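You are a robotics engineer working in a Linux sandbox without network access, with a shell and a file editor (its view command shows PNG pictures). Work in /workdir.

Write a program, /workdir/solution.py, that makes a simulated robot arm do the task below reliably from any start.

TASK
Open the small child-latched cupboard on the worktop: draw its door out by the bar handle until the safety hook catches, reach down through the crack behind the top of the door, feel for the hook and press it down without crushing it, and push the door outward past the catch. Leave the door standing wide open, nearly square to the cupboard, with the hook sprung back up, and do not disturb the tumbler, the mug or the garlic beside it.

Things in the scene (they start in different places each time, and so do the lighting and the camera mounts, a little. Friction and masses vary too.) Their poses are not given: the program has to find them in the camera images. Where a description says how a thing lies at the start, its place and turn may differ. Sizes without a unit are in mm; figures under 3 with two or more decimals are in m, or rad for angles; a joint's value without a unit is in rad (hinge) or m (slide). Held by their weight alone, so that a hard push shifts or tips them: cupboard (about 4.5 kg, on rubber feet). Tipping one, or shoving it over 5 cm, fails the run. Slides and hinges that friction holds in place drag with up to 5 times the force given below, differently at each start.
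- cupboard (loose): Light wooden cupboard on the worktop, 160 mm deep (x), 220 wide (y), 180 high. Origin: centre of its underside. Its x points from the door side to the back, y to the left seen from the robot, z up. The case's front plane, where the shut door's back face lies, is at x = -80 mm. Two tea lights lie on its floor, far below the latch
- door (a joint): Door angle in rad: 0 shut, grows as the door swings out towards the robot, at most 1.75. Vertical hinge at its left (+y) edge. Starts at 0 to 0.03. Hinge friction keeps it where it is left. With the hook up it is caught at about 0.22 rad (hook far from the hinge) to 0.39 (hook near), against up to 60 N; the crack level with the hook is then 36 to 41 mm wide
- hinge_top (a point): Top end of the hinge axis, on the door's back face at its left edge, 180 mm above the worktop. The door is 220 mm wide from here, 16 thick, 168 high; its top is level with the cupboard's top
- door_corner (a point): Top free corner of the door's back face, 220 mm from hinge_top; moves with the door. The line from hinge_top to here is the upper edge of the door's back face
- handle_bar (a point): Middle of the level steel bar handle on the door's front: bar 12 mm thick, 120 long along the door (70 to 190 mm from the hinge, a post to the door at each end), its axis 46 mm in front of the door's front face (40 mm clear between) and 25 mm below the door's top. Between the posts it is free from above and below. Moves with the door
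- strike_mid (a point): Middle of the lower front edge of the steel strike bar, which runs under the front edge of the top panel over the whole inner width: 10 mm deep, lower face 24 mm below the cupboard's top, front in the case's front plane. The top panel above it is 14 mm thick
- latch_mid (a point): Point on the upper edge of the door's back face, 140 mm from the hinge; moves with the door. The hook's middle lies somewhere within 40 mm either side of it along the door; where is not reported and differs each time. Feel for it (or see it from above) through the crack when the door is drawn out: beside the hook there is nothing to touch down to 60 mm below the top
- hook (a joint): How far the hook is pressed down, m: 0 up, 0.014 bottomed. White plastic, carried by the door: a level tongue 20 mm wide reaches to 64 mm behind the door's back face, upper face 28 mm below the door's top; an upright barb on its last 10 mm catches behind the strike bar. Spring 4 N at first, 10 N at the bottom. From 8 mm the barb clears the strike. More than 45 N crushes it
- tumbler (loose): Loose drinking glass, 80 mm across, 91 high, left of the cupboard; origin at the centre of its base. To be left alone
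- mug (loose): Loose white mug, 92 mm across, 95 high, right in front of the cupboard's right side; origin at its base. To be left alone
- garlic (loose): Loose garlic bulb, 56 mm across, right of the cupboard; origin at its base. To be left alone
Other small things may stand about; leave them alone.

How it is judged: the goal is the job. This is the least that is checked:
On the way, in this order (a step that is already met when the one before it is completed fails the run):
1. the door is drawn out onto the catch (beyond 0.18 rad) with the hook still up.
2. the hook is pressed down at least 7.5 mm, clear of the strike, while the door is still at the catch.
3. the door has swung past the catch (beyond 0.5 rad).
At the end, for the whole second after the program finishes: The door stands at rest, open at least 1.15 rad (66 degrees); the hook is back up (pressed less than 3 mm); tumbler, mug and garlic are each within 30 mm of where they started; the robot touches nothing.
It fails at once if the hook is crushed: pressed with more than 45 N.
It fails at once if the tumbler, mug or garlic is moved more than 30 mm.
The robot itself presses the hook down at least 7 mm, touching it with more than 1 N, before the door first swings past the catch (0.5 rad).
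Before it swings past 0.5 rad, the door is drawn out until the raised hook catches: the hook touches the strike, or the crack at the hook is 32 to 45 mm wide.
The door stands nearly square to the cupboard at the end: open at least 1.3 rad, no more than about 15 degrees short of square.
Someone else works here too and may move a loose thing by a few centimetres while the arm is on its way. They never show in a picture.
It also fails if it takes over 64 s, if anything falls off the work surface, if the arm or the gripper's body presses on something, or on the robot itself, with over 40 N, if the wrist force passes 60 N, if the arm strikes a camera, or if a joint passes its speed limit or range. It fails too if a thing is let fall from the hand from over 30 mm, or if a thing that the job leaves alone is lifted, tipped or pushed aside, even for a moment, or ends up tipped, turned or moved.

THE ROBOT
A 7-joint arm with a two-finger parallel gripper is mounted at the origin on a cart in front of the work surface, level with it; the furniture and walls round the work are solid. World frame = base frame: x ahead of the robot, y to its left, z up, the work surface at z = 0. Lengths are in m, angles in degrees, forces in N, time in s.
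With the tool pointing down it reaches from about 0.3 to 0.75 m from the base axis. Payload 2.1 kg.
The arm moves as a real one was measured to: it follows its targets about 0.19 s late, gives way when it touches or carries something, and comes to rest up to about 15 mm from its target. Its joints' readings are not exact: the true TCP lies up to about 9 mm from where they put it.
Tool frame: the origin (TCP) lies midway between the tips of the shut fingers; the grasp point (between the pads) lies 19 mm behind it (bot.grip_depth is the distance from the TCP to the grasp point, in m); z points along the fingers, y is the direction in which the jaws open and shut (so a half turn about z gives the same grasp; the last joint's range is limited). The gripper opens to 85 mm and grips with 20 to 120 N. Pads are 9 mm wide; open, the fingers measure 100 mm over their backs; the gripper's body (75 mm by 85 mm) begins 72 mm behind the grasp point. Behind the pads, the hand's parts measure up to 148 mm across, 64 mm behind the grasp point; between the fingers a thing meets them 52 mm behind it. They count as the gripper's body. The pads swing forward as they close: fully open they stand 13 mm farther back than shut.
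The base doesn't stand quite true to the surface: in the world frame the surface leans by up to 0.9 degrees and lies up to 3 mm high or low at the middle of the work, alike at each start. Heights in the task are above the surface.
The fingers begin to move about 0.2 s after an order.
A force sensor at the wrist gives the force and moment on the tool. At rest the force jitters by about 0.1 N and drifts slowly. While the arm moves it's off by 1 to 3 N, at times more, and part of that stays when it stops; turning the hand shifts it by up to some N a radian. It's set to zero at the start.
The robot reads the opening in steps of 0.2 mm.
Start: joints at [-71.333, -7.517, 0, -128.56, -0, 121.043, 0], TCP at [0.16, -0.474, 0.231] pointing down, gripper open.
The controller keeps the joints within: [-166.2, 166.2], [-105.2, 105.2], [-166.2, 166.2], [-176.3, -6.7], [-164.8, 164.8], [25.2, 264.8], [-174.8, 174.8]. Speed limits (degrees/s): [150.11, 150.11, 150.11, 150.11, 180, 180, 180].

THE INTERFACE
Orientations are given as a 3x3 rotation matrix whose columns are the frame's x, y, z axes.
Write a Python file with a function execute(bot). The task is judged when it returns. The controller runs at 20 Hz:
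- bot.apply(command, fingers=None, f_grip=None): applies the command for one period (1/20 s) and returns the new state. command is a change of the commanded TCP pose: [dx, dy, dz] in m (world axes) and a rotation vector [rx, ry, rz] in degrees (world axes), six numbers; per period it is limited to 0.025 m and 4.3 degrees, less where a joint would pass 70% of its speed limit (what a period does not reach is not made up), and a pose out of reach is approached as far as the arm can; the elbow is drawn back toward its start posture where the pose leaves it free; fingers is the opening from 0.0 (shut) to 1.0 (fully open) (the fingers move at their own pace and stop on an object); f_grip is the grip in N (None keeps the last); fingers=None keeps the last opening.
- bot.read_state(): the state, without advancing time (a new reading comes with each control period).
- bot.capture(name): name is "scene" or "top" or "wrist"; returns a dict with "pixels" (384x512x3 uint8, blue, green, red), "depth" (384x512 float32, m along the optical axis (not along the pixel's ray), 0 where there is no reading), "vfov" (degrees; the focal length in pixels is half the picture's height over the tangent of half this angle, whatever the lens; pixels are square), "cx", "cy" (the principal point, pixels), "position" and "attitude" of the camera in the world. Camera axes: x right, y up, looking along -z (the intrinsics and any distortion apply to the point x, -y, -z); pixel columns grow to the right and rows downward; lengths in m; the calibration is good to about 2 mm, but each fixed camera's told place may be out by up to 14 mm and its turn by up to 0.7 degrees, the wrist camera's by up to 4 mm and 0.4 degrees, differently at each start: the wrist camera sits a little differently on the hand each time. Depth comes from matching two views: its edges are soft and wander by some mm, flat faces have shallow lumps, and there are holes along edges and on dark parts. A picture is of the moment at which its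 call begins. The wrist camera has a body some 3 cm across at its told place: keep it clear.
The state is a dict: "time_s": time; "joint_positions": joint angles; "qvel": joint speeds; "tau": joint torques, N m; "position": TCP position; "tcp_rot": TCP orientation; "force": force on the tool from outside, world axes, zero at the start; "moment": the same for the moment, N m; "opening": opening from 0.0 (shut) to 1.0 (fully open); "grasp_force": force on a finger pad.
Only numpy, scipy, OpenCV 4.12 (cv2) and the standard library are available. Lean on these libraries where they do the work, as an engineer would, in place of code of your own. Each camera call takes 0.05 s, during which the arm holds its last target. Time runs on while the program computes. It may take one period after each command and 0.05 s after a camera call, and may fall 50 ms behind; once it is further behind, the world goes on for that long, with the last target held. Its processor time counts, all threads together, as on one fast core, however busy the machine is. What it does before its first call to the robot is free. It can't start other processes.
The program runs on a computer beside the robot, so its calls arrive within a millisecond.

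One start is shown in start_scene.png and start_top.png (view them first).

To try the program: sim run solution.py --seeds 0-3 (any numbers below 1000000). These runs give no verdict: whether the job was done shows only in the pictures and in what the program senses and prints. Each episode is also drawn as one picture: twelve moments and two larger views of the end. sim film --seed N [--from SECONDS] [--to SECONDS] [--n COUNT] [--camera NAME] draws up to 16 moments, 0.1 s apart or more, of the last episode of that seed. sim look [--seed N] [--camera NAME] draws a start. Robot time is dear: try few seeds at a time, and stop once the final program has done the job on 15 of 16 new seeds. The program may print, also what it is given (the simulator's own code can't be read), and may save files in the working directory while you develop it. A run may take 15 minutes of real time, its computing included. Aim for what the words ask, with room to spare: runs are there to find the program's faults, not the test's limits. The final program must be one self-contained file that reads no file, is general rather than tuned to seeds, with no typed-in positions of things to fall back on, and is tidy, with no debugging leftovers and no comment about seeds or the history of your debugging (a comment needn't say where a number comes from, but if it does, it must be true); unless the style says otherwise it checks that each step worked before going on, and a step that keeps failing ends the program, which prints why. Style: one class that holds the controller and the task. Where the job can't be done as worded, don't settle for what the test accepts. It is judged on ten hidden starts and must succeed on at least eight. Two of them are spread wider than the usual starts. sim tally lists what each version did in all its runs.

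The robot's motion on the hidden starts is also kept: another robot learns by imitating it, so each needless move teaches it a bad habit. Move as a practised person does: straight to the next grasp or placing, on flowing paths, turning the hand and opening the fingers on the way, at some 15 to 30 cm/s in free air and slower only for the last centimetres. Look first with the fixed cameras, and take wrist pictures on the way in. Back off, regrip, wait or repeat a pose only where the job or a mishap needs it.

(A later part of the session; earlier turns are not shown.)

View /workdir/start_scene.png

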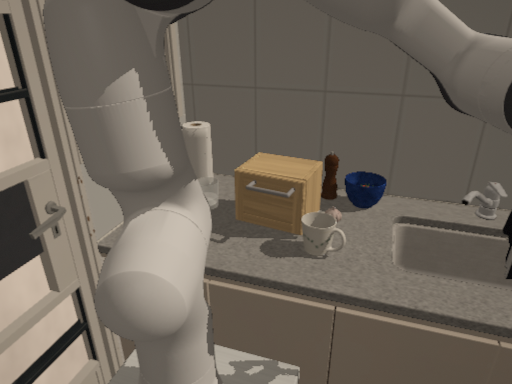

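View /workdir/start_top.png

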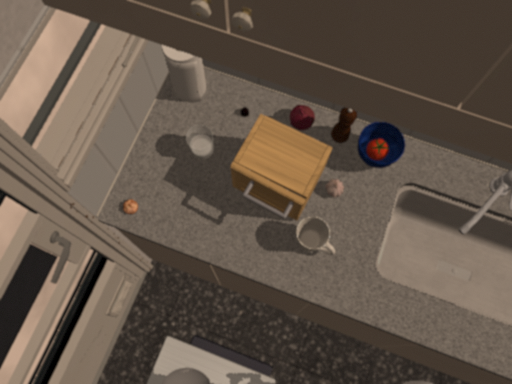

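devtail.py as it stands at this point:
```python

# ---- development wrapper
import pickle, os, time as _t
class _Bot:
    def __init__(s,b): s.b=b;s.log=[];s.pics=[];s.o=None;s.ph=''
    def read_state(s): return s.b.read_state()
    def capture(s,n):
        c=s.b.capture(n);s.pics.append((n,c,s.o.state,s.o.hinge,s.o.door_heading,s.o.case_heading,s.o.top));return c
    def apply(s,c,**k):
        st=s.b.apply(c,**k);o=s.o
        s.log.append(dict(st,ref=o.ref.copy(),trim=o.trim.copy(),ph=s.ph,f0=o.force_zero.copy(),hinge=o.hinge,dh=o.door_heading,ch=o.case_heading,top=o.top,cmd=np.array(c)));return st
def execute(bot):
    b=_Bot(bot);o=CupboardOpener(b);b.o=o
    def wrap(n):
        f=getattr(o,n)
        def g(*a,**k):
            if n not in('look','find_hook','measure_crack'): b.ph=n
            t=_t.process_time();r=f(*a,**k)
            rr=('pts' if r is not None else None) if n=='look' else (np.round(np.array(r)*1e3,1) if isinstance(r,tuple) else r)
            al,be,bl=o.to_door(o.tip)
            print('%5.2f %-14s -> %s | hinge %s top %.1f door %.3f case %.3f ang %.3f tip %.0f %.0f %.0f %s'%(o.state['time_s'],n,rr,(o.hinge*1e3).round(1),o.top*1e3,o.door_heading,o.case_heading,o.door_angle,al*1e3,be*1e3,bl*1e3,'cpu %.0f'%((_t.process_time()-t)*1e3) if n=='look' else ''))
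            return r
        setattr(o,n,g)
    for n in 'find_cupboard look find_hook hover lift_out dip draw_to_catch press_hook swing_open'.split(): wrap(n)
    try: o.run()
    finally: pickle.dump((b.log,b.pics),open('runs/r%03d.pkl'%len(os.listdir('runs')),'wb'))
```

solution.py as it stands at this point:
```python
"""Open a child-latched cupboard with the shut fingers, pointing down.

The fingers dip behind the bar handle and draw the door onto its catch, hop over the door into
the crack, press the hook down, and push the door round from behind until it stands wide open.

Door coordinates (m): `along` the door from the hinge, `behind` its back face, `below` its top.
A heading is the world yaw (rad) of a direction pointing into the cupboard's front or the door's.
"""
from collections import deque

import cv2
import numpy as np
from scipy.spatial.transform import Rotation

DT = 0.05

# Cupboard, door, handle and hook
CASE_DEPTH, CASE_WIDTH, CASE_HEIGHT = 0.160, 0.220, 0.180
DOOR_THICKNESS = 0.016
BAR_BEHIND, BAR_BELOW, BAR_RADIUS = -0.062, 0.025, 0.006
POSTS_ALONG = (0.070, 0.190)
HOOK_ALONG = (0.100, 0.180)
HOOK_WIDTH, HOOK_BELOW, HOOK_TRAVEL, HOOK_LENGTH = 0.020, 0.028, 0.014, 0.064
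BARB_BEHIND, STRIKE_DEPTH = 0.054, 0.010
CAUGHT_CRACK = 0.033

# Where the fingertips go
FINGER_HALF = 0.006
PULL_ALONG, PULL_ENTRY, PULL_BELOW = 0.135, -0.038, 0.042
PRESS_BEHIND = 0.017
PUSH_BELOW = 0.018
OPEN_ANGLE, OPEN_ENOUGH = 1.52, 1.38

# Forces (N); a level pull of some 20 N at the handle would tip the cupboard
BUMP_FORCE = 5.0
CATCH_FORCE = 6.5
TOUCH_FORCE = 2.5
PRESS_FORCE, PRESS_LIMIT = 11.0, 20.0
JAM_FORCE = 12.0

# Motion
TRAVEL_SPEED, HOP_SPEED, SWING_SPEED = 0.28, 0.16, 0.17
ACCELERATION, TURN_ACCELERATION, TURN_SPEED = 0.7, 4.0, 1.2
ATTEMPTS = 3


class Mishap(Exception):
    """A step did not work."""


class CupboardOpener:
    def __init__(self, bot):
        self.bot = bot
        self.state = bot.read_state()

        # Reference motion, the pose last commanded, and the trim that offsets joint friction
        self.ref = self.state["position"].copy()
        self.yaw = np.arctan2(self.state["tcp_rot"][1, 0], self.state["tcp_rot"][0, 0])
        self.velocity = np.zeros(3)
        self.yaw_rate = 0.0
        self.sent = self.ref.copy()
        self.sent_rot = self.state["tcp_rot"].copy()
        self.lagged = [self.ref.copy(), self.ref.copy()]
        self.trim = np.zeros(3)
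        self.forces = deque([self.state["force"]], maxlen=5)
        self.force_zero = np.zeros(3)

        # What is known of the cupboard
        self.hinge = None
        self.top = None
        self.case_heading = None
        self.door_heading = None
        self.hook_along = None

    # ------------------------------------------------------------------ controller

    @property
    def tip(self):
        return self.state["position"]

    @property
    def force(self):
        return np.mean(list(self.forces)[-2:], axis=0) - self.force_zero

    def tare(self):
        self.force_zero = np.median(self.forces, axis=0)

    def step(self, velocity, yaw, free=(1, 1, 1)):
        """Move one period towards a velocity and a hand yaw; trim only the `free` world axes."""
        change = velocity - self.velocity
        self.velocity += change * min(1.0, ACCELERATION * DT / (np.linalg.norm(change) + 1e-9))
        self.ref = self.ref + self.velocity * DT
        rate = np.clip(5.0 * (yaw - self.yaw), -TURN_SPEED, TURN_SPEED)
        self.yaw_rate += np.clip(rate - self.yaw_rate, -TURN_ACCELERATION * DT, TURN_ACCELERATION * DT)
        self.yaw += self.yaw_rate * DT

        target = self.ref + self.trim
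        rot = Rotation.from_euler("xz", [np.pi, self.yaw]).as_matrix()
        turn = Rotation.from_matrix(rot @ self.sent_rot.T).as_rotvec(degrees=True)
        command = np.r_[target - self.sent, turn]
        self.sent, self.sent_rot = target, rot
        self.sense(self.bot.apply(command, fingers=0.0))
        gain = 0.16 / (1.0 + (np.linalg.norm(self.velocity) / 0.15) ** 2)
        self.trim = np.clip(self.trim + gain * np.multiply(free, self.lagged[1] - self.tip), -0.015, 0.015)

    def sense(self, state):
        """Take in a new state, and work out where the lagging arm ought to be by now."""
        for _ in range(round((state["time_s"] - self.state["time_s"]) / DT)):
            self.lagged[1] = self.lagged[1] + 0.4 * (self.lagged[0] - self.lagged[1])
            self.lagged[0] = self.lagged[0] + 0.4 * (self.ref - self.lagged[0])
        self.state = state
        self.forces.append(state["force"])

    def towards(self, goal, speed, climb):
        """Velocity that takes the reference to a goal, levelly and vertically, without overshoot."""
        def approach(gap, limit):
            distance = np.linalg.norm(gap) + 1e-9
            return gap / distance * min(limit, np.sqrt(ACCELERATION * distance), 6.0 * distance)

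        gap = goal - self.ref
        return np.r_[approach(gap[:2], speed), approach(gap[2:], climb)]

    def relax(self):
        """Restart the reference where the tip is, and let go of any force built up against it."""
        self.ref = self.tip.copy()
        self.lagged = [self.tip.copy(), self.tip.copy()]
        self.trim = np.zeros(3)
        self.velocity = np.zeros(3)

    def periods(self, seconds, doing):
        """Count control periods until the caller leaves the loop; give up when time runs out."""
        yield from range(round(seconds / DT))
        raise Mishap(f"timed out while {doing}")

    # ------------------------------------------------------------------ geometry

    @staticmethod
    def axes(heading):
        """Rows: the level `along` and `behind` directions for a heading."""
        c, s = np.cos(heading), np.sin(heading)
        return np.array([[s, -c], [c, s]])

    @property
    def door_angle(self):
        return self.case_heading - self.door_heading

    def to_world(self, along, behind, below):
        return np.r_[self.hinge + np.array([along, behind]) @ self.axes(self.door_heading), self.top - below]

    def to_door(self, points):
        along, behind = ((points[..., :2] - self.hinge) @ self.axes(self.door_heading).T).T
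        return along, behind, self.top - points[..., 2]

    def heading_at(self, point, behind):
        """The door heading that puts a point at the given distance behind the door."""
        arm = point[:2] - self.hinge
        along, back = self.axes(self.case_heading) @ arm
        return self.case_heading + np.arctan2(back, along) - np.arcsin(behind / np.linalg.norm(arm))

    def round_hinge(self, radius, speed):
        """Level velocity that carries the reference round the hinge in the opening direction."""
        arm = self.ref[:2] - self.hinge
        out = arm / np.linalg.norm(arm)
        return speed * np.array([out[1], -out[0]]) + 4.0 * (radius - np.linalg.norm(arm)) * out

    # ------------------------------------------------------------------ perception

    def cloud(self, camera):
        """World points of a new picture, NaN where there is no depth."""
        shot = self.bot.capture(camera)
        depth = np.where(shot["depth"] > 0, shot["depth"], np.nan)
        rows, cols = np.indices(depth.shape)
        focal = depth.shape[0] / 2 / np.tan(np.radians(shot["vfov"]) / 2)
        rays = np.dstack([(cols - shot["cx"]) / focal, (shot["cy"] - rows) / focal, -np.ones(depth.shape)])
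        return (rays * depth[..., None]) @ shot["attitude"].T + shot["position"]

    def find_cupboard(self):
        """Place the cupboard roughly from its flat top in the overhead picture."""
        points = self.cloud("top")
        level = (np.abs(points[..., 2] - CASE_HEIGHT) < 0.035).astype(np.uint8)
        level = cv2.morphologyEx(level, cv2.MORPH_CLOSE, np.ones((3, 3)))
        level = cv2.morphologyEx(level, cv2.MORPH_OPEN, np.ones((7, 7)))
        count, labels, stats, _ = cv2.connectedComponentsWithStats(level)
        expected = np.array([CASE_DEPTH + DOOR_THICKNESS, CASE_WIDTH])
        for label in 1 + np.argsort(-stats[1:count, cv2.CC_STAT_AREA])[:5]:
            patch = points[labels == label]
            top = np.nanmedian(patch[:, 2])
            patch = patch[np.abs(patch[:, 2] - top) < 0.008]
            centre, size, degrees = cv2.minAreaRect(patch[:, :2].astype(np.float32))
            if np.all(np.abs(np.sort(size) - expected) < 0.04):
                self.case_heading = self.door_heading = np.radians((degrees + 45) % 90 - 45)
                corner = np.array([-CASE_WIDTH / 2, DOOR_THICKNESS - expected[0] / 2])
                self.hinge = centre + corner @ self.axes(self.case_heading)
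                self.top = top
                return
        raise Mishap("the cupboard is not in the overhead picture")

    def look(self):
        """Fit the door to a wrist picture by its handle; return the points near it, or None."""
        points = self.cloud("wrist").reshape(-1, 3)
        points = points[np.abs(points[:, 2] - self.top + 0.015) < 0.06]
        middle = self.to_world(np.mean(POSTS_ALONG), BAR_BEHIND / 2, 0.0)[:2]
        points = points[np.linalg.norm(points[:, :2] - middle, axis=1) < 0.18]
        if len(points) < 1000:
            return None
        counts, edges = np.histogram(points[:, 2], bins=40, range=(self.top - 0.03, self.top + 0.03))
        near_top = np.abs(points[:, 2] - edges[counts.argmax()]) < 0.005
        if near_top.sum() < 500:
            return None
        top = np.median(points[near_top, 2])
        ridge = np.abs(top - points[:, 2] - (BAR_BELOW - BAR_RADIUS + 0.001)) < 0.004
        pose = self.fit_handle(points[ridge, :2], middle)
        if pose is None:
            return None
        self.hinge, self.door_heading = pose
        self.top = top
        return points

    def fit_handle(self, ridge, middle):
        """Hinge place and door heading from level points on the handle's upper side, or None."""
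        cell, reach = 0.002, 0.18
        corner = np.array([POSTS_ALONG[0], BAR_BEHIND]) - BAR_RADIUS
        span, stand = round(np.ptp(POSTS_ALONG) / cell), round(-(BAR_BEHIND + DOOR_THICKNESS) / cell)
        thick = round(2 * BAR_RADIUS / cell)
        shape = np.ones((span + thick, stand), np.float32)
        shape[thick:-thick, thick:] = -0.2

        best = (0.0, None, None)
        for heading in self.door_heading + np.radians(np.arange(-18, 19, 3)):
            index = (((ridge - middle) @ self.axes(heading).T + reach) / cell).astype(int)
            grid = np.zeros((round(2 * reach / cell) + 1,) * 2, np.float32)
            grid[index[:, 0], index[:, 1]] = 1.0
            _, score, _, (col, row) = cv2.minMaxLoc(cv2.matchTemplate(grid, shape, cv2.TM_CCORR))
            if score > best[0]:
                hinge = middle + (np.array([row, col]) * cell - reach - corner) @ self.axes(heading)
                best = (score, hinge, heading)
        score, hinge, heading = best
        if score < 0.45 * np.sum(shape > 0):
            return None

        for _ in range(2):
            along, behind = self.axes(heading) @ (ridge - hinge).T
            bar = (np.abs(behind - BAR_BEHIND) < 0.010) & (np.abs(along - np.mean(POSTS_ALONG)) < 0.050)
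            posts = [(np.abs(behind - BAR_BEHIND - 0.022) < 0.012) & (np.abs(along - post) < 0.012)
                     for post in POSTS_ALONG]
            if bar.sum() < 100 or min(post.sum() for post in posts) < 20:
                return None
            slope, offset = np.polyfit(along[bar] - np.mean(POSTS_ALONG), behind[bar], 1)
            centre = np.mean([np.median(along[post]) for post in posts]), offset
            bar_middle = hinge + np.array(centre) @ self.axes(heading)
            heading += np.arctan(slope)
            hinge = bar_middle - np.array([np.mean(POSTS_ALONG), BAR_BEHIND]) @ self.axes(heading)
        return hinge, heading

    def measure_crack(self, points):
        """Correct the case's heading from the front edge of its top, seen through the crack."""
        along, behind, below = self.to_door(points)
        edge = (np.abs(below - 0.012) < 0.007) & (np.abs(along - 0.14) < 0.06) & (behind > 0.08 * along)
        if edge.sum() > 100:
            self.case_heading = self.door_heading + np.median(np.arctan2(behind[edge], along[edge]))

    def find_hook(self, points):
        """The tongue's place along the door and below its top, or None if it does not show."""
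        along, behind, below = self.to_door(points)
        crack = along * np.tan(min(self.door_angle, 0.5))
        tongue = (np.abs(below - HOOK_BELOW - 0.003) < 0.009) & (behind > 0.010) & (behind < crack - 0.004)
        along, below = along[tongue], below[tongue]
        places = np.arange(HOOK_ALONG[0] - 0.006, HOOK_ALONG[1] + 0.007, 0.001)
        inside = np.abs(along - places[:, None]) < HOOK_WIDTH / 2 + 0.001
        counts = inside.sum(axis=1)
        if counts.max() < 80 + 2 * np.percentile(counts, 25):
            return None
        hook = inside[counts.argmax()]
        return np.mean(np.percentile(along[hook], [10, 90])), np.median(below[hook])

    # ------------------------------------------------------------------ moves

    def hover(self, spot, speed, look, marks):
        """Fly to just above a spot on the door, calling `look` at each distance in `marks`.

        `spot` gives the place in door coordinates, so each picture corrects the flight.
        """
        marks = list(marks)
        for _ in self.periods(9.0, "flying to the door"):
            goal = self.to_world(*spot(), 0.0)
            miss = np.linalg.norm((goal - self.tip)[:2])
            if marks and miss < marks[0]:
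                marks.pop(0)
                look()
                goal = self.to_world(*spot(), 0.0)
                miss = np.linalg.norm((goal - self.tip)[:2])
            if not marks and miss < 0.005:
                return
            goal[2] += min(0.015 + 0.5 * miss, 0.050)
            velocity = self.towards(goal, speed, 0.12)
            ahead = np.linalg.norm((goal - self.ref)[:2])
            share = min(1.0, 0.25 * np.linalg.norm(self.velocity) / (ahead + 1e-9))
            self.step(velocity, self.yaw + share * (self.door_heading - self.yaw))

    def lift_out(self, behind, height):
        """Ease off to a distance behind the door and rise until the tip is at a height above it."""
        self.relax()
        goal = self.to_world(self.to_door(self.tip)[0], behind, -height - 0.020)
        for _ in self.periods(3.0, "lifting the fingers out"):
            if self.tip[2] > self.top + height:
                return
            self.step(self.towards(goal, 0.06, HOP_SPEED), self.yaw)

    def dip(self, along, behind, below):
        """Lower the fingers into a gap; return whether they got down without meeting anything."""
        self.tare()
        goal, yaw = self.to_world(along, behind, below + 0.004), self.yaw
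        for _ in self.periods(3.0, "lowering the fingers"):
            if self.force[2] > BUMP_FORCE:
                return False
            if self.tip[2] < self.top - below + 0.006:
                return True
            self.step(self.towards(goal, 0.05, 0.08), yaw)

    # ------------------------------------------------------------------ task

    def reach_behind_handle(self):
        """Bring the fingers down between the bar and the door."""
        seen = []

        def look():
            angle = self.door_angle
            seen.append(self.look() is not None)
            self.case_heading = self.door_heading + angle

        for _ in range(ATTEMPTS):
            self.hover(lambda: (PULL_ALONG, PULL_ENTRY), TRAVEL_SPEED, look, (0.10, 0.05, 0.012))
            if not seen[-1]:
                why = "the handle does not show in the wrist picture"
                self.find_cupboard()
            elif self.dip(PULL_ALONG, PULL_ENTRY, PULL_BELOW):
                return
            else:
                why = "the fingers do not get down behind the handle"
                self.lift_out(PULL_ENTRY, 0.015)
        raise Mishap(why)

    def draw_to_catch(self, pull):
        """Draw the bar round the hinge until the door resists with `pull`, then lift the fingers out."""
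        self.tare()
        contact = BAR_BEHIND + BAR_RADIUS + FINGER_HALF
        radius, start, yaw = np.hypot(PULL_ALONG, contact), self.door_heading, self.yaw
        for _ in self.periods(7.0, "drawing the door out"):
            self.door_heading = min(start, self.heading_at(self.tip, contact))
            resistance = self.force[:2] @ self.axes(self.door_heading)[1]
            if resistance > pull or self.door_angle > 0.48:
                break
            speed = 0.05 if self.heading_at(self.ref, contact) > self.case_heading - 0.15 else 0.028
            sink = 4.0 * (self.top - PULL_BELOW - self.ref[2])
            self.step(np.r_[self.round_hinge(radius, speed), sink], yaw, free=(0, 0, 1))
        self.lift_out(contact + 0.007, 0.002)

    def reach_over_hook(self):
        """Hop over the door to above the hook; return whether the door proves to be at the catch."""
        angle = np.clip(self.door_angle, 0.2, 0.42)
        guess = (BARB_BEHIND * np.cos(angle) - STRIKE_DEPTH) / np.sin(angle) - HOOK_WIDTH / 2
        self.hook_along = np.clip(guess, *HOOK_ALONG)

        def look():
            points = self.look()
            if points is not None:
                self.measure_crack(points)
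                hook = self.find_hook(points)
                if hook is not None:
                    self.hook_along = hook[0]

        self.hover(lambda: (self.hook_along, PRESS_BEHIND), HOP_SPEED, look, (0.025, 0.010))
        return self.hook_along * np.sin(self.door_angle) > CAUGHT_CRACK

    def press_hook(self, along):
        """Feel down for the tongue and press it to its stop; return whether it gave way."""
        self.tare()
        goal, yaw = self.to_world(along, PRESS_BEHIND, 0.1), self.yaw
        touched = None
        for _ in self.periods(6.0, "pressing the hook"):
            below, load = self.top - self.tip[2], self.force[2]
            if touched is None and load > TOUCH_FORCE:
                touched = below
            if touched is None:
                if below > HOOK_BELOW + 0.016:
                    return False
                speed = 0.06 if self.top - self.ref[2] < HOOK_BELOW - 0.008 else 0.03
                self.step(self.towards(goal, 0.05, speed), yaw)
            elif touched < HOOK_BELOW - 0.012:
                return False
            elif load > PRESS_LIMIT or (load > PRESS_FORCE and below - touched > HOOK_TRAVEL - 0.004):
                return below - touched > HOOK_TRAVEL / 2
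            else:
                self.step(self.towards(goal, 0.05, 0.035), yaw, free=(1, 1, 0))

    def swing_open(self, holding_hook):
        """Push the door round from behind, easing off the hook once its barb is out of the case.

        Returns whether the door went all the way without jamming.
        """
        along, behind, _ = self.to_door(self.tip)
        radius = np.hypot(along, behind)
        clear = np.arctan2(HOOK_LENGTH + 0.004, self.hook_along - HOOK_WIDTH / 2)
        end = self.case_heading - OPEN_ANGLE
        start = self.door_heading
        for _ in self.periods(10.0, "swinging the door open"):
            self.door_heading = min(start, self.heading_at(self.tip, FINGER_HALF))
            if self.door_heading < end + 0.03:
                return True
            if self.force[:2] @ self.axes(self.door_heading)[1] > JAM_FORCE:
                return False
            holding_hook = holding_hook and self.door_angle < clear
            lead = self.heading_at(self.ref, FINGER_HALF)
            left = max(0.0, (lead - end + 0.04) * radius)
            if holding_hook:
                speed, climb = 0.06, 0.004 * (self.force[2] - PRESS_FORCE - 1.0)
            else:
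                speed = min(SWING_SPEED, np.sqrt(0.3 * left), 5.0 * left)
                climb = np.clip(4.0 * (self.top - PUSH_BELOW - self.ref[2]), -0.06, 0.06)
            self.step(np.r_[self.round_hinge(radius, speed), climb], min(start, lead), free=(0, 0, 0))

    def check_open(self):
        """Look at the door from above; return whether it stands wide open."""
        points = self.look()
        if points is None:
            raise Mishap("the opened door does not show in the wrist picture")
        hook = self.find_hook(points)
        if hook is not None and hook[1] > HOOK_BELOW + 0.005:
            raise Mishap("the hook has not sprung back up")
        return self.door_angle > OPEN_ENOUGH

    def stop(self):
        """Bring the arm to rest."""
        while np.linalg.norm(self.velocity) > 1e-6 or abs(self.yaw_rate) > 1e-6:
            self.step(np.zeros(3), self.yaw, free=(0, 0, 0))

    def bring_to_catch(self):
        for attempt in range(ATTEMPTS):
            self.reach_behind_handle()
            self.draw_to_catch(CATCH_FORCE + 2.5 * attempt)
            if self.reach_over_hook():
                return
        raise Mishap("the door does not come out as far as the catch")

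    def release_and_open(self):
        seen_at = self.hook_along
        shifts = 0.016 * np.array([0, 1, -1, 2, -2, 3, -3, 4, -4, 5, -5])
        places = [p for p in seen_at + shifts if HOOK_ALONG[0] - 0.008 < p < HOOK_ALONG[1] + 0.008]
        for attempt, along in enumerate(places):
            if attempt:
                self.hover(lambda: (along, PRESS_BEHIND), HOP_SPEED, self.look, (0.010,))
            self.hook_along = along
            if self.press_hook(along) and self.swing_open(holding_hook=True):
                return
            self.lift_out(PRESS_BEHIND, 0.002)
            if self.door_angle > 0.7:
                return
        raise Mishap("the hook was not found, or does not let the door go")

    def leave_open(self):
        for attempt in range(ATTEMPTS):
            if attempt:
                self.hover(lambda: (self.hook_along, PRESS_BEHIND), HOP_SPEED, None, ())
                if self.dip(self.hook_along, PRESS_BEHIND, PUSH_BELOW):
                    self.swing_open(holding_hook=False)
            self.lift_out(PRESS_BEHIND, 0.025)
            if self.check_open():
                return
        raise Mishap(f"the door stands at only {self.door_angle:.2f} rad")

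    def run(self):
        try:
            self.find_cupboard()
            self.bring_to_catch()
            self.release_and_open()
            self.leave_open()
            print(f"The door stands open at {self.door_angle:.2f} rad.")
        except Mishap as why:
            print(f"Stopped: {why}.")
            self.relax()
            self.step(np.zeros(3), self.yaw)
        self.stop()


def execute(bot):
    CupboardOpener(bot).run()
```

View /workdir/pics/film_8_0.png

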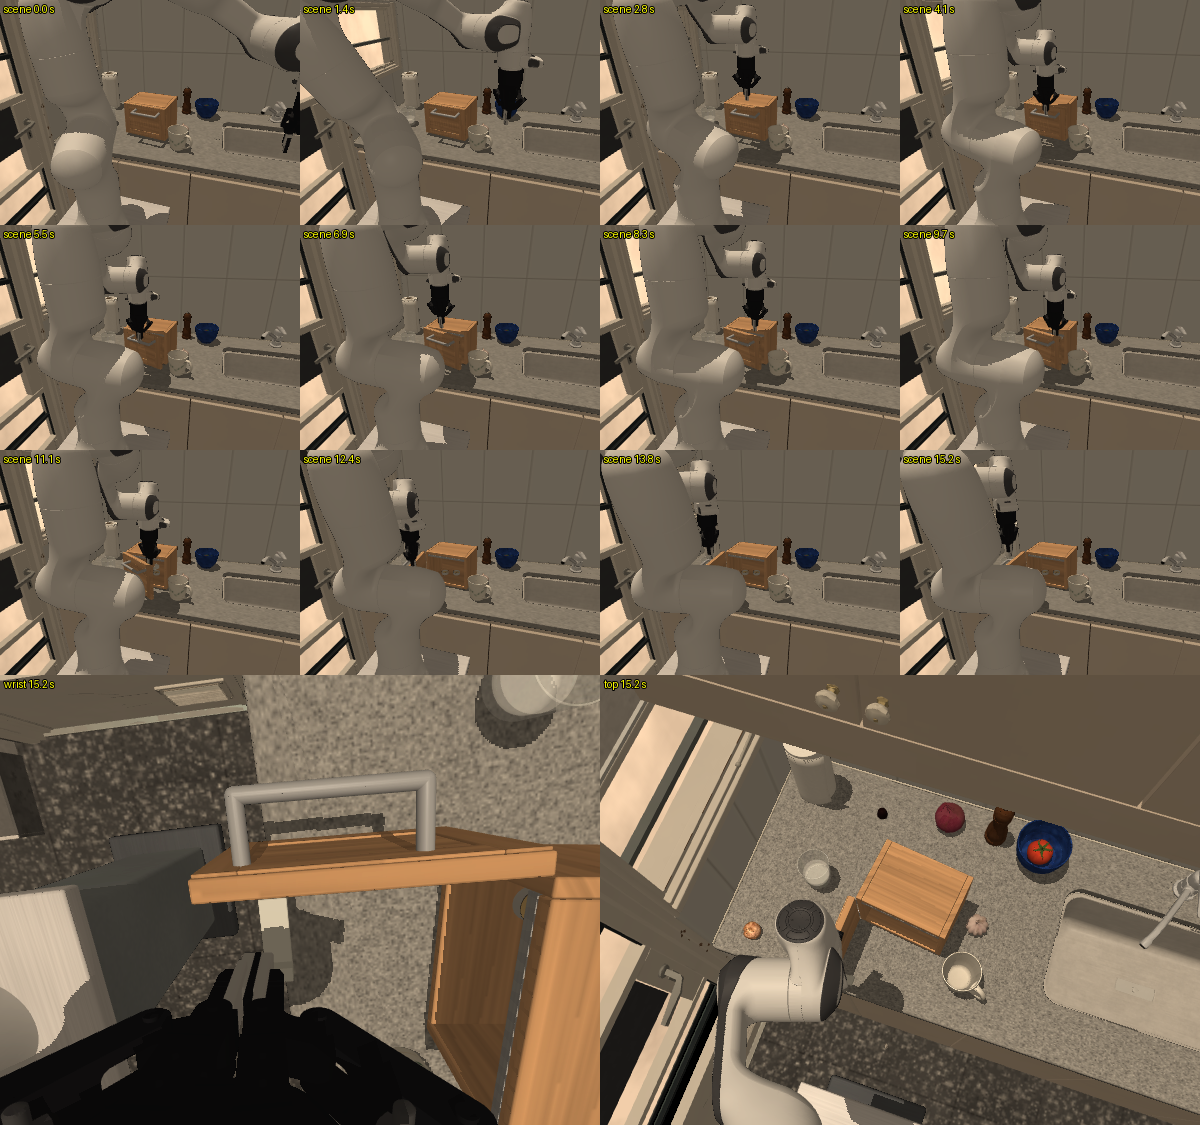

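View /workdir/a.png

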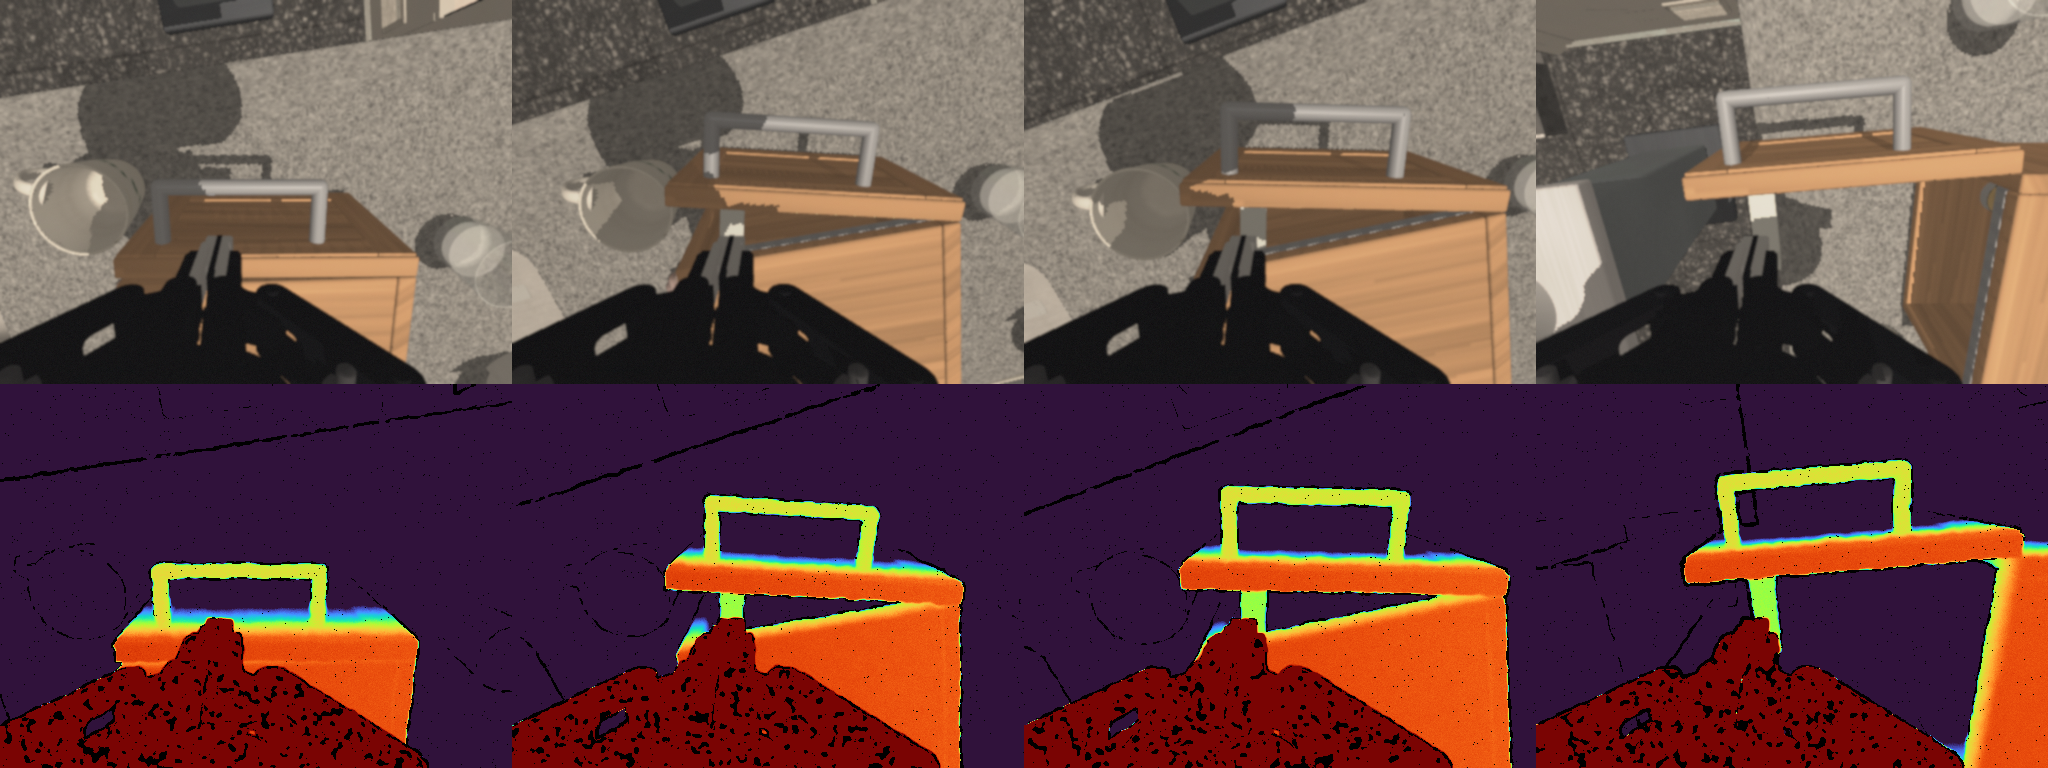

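```bash
cd /workdir; python3 - <<'E'
s=open('solution.py').read()
def rep(a,b):
    global s
    assert s.count(a)==1,a
    s=s.replace(a,b)
rep("CATCH_FORCE = 6.5\n","CATCH_RISE, PULL_LIMIT = 3.5, 15.0\n")
rep("JAM_FORCE = 12.0\n","JAM_RISE, SWING_LIMIT = 8.0, 22.0\n")
rep("        self.hook_along = None\n","        self.hook_along = None\n        self.drag = 0.0\n")
rep('''    def draw_to_catch(self, pull):
        """Draw the bar round the hinge until the door resists with `pull`, then lift the fingers out."""
''','''    def draw_to_catch(self, rise):
        """Draw the bar round the hinge until the pull rises above the hinge's drag, then lift out."""
''')
rep('''        for _ in self.periods(7.0, "drawing the door out"):''','''        drags = []
        for _ in self.periods(7.0, "drawing the door out"):''')
rep('''            if resistance > pull or self.door_angle > 0.48:
                break
''','''            if 0.05 < self.door_angle < 0.14:
                drags.append(resistance)
                self.drag = np.median(drags)
            caught = self.door_angle > 0.14 and resistance > self.drag + rise
            if caught or resistance > PULL_LIMIT or self.door_angle > 0.48:
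                break
''')
rep("CATCH_FORCE + 2.5 * attempt","CATCH_RISE + 2.0 * attempt")
rep('''            if self.door_heading < end + 0.03:
                return True
            if self.force[:2] @ self.axes(self.door_heading)[1] > JAM_FORCE:
                return False
            holding_hook = holding_hook and self.door_angle < clear
            lead = self.heading_at(self.ref, FINGER_HALF)
            left = max(0.0, (lead - end + 0.04) * radius)
''','''            left = (self.door_heading - end) * radius
            if left < 0.003:
                return True
            holding_hook = holding_hook and self.door_angle < clear
            limit = self.drag * PULL_ALONG / radius + JAM_RISE if holding_hook else SWING_LIMIT
            if self.force[:2] @ self.axes(self.door_heading)[1] > limit:
                return False
''')
rep("speed = min(SWING_SPEED, np.sqrt(0.3 * left), 5.0 * left)","speed = np.clip(2.0 * left, 0.03, SWING_SPEED)")
rep('''            self.step(np.r_[self.round_hinge(radius, speed), climb], min(start, lead), free=(0, 0, 0))''','''            yaw = np.clip(self.heading_at(self.ref, FINGER_HALF), end, start)
            self.step(np.r_[self.round_hinge(radius, speed), climb], yaw, free=(0, 0, 0))''')
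open('solution.py','w').write(s)
s=open('devtail.py').read()
rep("    finally: pickle","    finally: print('drag %.1f file'%o.drag,len(os.listdir('runs')));pickle")
open('devtail.py','w').write(s)
E
cat solution.py devtail.py > dev.py; sim run dev.py --seeds 1-4
```

```text
seed 1: ran (14.95 s)
  peaks (forces smoothed over 0.04 s; joint_speed as a share of its limit): {'wrist_N': 15.54, 'joint_speed': 0.47}
  printed:
     0.00 find_cupboard  -> None | hinge [636.5 139.3] top 180.3 door -0.170 case -0.170 ang 0.000 tip 685 -366 -49 
     2.40 look           -> pts | hinge [653.3 121.3] top 183.7 door -0.165 case -0.170 ang -0.006 tip 191 -114 -50 cpu 21
     2.65 look           -> pts | hinge [655.7 118.4] top 183.3 door -0.178 case -0.165 ang 0.013 tip 151 -85 -48 cpu 30
     3.00 look           -> pts | hinge [655.6 119. ] top 182.9 door -0.168 case -0.178 ang -0.010 tip 137 -49 -42 cpu 28
     3.40 hover          -> None | hinge [655.6 119. ] top 182.9 door -0.168 case -0.168 ang 0.000 tip 138 -41 -19 
     4.30 dip            -> True | hinge [655.6 119. ] top 182.9 door -0.168 case -0.168 ang 0.000 tip 134 -35 37 
     7.35 lift_out       -> None | hinge [655.6 119. ] top 182.9 door -0.448 case -0.168 ang 0.280 tip 129 -39 -5 
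     7.35 draw_to_catch  -> None | hinge [655.6 119. ] top 182.9 door -0.448 case -0.168 ang 0.280 tip 129 -39 -5 
     7.95 look           -> pts | hinge [655.4 118.7] top 183.1 door -0.452 case -0.168 ang 0.284 tip 142 -6 -47 cpu 28
     7.95 find_hook      -> [133.4  27. ] | hinge [655.4 118.7] top 183.1 door -0.452 case -0.148 ang 0.304 tip 142 -6 -47 
     8.30 look           -> pts | hinge [656.4 117.5] top 183.0 door -0.460 case -0.148 ang 0.312 tip 140 11 -27 cpu 25
     8.30 find_hook      -> [133.6  27. ] | hinge [656.4 117.5] top 183.0 door -0.460 case -0.159 ang 0.300 tip 140 11 -27 
     8.50 hover          -> None | hinge [656.4 117.5] top 183.0 door -0.460 case -0.159 ang 0.300 tip 135 12 -19 
    10.55 press_hook     -> True | hinge [656.4 117.5] top 183.0 door -0.460 case -0.159 ang 0.300 tip 133 19 42 
    12.85 swing_open     -> True | hinge [656.4 117.5] top 183.0 door -1.660 case -0.159 ang 1.500 tip 136 6 26 
    13.55 lift_out       -> None | hinge [656.4 117.5] top 183.0 door -1.660 case -0.159 ang 1.500 tip 132 18 -31 
    13.55 look           -> pts | hinge [657.9 121.1] top 183.3 door -1.652 case -0.159 ang 1.492 tip 133 20 -30 cpu 27
    13.55 find_hook      -> [133.8  27.6] | hinge [657.9 121.1] top 183.3 door -1.652 case -0.159 ang 1.492 tip 133 20 -30 
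    The door stands open at 1.49 rad.
    drag 3.3 file 2
seed 2: ran (14.35 s)
  peaks (forces smoothed over 0.04 s; joint_speed as a share of its limit): {'wrist_N': 16.0, 'joint_speed': 0.42}
  printed:
     0.00 find_cupboard  -> None | hinge [578.8 112.1] top 192.3 door 0.096 case 0.096 ang 0.000 tip 543 -473 -37 
     2.25 look           -> None | hinge [578.8 112.1] top 192.3 door 0.096 case 0.096 ang 0.000 tip 186 -111 -53 cpu 28
     2.45 look           -> pts | hinge [574.7 106. ] top 183.9 door 0.107 case 0.096 ang -0.011 tip 154 -77 -60 cpu 23
     2.80 look           -> pts | hinge [576.  105.9] top 183.5 door 0.102 case 0.107 ang 0.005 tip 136 -49 -48 cpu 25
     3.05 hover          -> None | hinge [576.  105.9] top 183.5 door 0.102 case 0.102 ang 0.000 tip 135 -42 -27 
     4.00 dip            -> True | hinge [576.  105.9] top 183.5 door 0.102 case 0.102 ang 0.000 tip 135 -36 38 
     6.50 lift_out       -> None | hinge [576.  105.9] top 183.5 door -0.126 case 0.102 ang 0.228 tip 137 -39 -5 
     6.50 draw_to_catch  -> None | hinge [576.  105.9] top 183.5 door -0.126 case 0.102 ang 0.228 tip 137 -39 -5 
     7.20 look           -> pts | hinge [576.  104.8] top 183.3 door -0.131 case 0.102 ang 0.233 tip 167 -3 -52 cpu 25
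     7.20 find_hook      -> [157.9  27. ] | hinge [576.  104.8] top 183.3 door -0.131 case 0.128 ang 0.258 tip 167 -3 -52 
     7.65 look           -> pts | hinge [577.  104.2] top 183.1 door -0.135 case 0.128 ang 0.263 tip 166 12 -22 cpu 23
     7.65 find_hook      -> [157.8  27. ] | hinge [577.  104.2] top 183.1 door -0.135 case 0.119 ang 0.254 tip 166 12 -22 
     7.75 hover          -> None | hinge [577.  104.2] top 183.1 door -0.135 case 0.119 ang 0.254 tip 160 14 -21 
     9.85 press_hook     -> True | hinge [577.  104.2] top 183.1 door -0.135 case 0.119 ang 0.254 tip 158 19 41 
    12.25 swing_open     -> True | hinge [577.  104.2] top 183.1 door -1.389 case 0.119 ang 1.508 tip 159 6 23 
    12.95 lift_out       -> None | hinge [577.  104.2] top 183.1 door -1.389 case 0.119 ang 1.508 tip 155 19 -32 
    12.95 look           -> pts | hinge [579.8 105. ] top 184.5 door -1.401 case 0.119 ang 1.519 tip 158 22 -30 cpu 29
    12.95 find_hook      -> [157.8  27.8] | hinge [579.8 105. ] top 184.5 door -1.401 case 0.119 ang 1.519 tip 158 22 -30 
    The door stands open at 1.52 rad.
    drag 0.8 file 4
seed 3: ran (14.7 s)
  peaks (forces smoothed over 0.04 s; joint_speed as a share of its limit): {'wrist_N': 17.57, 'joint_speed': 0.45}
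  printed:
     0.00 find_cupboard  -> None | hinge [477.7 192.1] top 185.6 door 0.048 case 0.048 ang 0.000 tip 650 -349 -44 
     2.25 look           -> pts | hinge [478.3 199.4] top 186.7 door 0.080 case 0.048 ang -0.032 tip 215 -106 -52 cpu 33
     2.55 look           -> pts | hinge [480.1 198.3] top 186.5 door 0.081 case 0.080 ang -0.001 tip 166 -75 -51 cpu 28
     2.90 look           -> pts | hinge [481.3 199.2] top 186.3 door 0.077 case 0.081 ang 0.004 tip 141 -49 -41 cpu 23
     3.10 hover          -> None | hinge [481.3 199.2] top 186.3 door 0.077 case 0.077 ang 0.000 tip 138 -42 -27 
     4.05 dip            -> True | hinge [481.3 199.2] top 186.3 door 0.077 case 0.077 ang 0.000 tip 135 -38 37 
     6.80 lift_out       -> None | hinge [481.3 199.2] top 186.3 door -0.186 case 0.077 ang 0.263 tip 125 -40 -6 
     6.80 draw_to_catch  -> None | hinge [481.3 199.2] top 186.3 door -0.186 case 0.077 ang 0.263 tip 125 -40 -6 
     7.45 look           -> pts | hinge [481.9 198.8] top 185.7 door -0.214 case 0.077 ang 0.291 tip 148 1 -48 cpu 25
     7.45 find_hook      -> [134.5  27.1] | hinge [481.9 198.8] top 185.7 door -0.214 case 0.087 ang 0.301 tip 148 1 -48 
     7.95 look           -> pts | hinge [482.9 198.6] top 185.5 door -0.215 case 0.087 ang 0.302 tip 142 14 -23 cpu 25
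     7.95 find_hook      -> [134.8  27.1] | hinge [482.9 198.6] top 185.5 door -0.215 case 0.081 ang 0.296 tip 142 14 -23 
     8.05 hover          -> None | hinge [482.9 198.6] top 185.5 door -0.215 case 0.081 ang 0.296 tip 138 14 -21 
    10.20 press_hook     -> True | hinge [482.9 198.6] top 185.5 door -0.215 case 0.081 ang 0.296 tip 135 19 43 
    12.60 swing_open     -> True | hinge [482.9 198.6] top 185.5 door -1.422 case 0.081 ang 1.502 tip 130 6 27 
    13.30 lift_out       -> None | hinge [482.9 198.6] top 185.5 door -1.422 case 0.081 ang 1.502 tip 127 15 -29 
    13.30 look           -> pts | hinge [487.2 201.6] top 186.2 door -1.441 case 0.081 ang 1.522 tip 131 19 -28 cpu 30
    13.30 find_hook      -> [134.8  27.4] | hinge [487.2 201.6] top 186.2 door -1.441 case 0.081 ang 1.522 tip 131 19 -28 
    The door stands open at 1.52 rad.
    drag 3.2 file 1
seed 4: ran (14.8 s)
  peaks (forces smoothed over 0.04 s; joint_speed as a share of its limit): {'wrist_N': 17.04, 'joint_speed': 0.48}
  printed:
     0.00 find_cupboard  -> None | hinge [571.4 138.5] top 168.8 door -0.209 case -0.209 ang 0.000 tip 684 -276 -61 
     2.25 look           -> pts | hinge [583.  135.7] top 181.9 door -0.207 case -0.209 ang -0.002 tip 215 -97 -40 cpu 31
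     2.55 look           -> pts | hinge [585.  135.3] top 181.4 door -0.208 case -0.207 ang 0.002 tip 165 -72 -41 cpu 39
     2.90 look           -> pts | hinge [586.6 135.2] top 181.1 door -0.213 case -0.208 ang 0.005 tip 142 -47 -39 cpu 25
     3.20 hover          -> None | hinge [586.6 135.2] top 181.1 door -0.213 case -0.213 ang 0.000 tip 139 -41 -22 
     4.15 dip            -> True | hinge [586.6 135.2] top 181.1 door -0.213 case -0.213 ang 0.000 tip 135 -37 39 
     7.00 lift_out       -> None | hinge [586.6 135.2] top 181.1 door -0.467 case -0.213 ang 0.254 tip 128 -39 -6 
     7.00 draw_to_catch  -> None | hinge [586.6 135.2] top 181.1 door -0.467 case -0.213 ang 0.254 tip 128 -39 -6 
     7.65 look           -> pts | hinge [587.8 134.2] top 180.8 door -0.502 case -0.213 ang 0.288 tip 153 1 -48 cpu 23
     7.65 find_hook      -> [129.9  27.1] | hinge [587.8 134.2] top 180.8 door -0.502 case -0.193 ang 0.308 tip 153 1 -48 
     8.20 look           -> pts | hinge [587.9 134.5] top 180.6 door -0.497 case -0.193 ang 0.303 tip 138 13 -26 cpu 25
     8.20 find_hook      -> [130.6  27.1] | hinge [587.9 134.5] top 180.6 door -0.497 case -0.191 ang 0.305 tip 138 13 -26 
     8.30 hover          -> None | hinge [587.9 134.5] top 180.6 door -0.497 case -0.191 ang 0.305 tip 132 14 -26 
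    10.30 press_hook     -> True | hinge [587.9 134.5] top 180.6 door -0.497 case -0.191 ang 0.305 tip 131 18 39 
    12.70 swing_open     -> True | hinge [587.9 134.5] top 180.6 door -1.693 case -0.191 ang 1.501 tip 130 6 24 
    13.40 lift_out       -> None | hinge [587.9 134.5] top 180.6 door -1.693 case -0.191 ang 1.501 tip 126 19 -32 
    13.40 look           -> pts | hinge [593.9 136.3] top 180.9 door -1.721 case -0.191 ang 1.530 tip 131 26 -32 cpu 26
    13.40 find_hook      -> [130.2  27.5] | hinge [593.9 136.3] top 180.9 door -1.721 case -0.191 ang 1.530 tip 131 26 -32 
    The door stands open at 1.53 rad.
    drag 3.8 file 3
seed 1 drawn, picture: /workdir/pics/film_12_1.png
seed 2 drawn, picture: /workdir/pics/film_12_2.png
seed 3 drawn, picture: /workdir/pics/film_12_3.png
seed 4 drawn, picture: /workdir/pics/film_12_4.png
4 run
```

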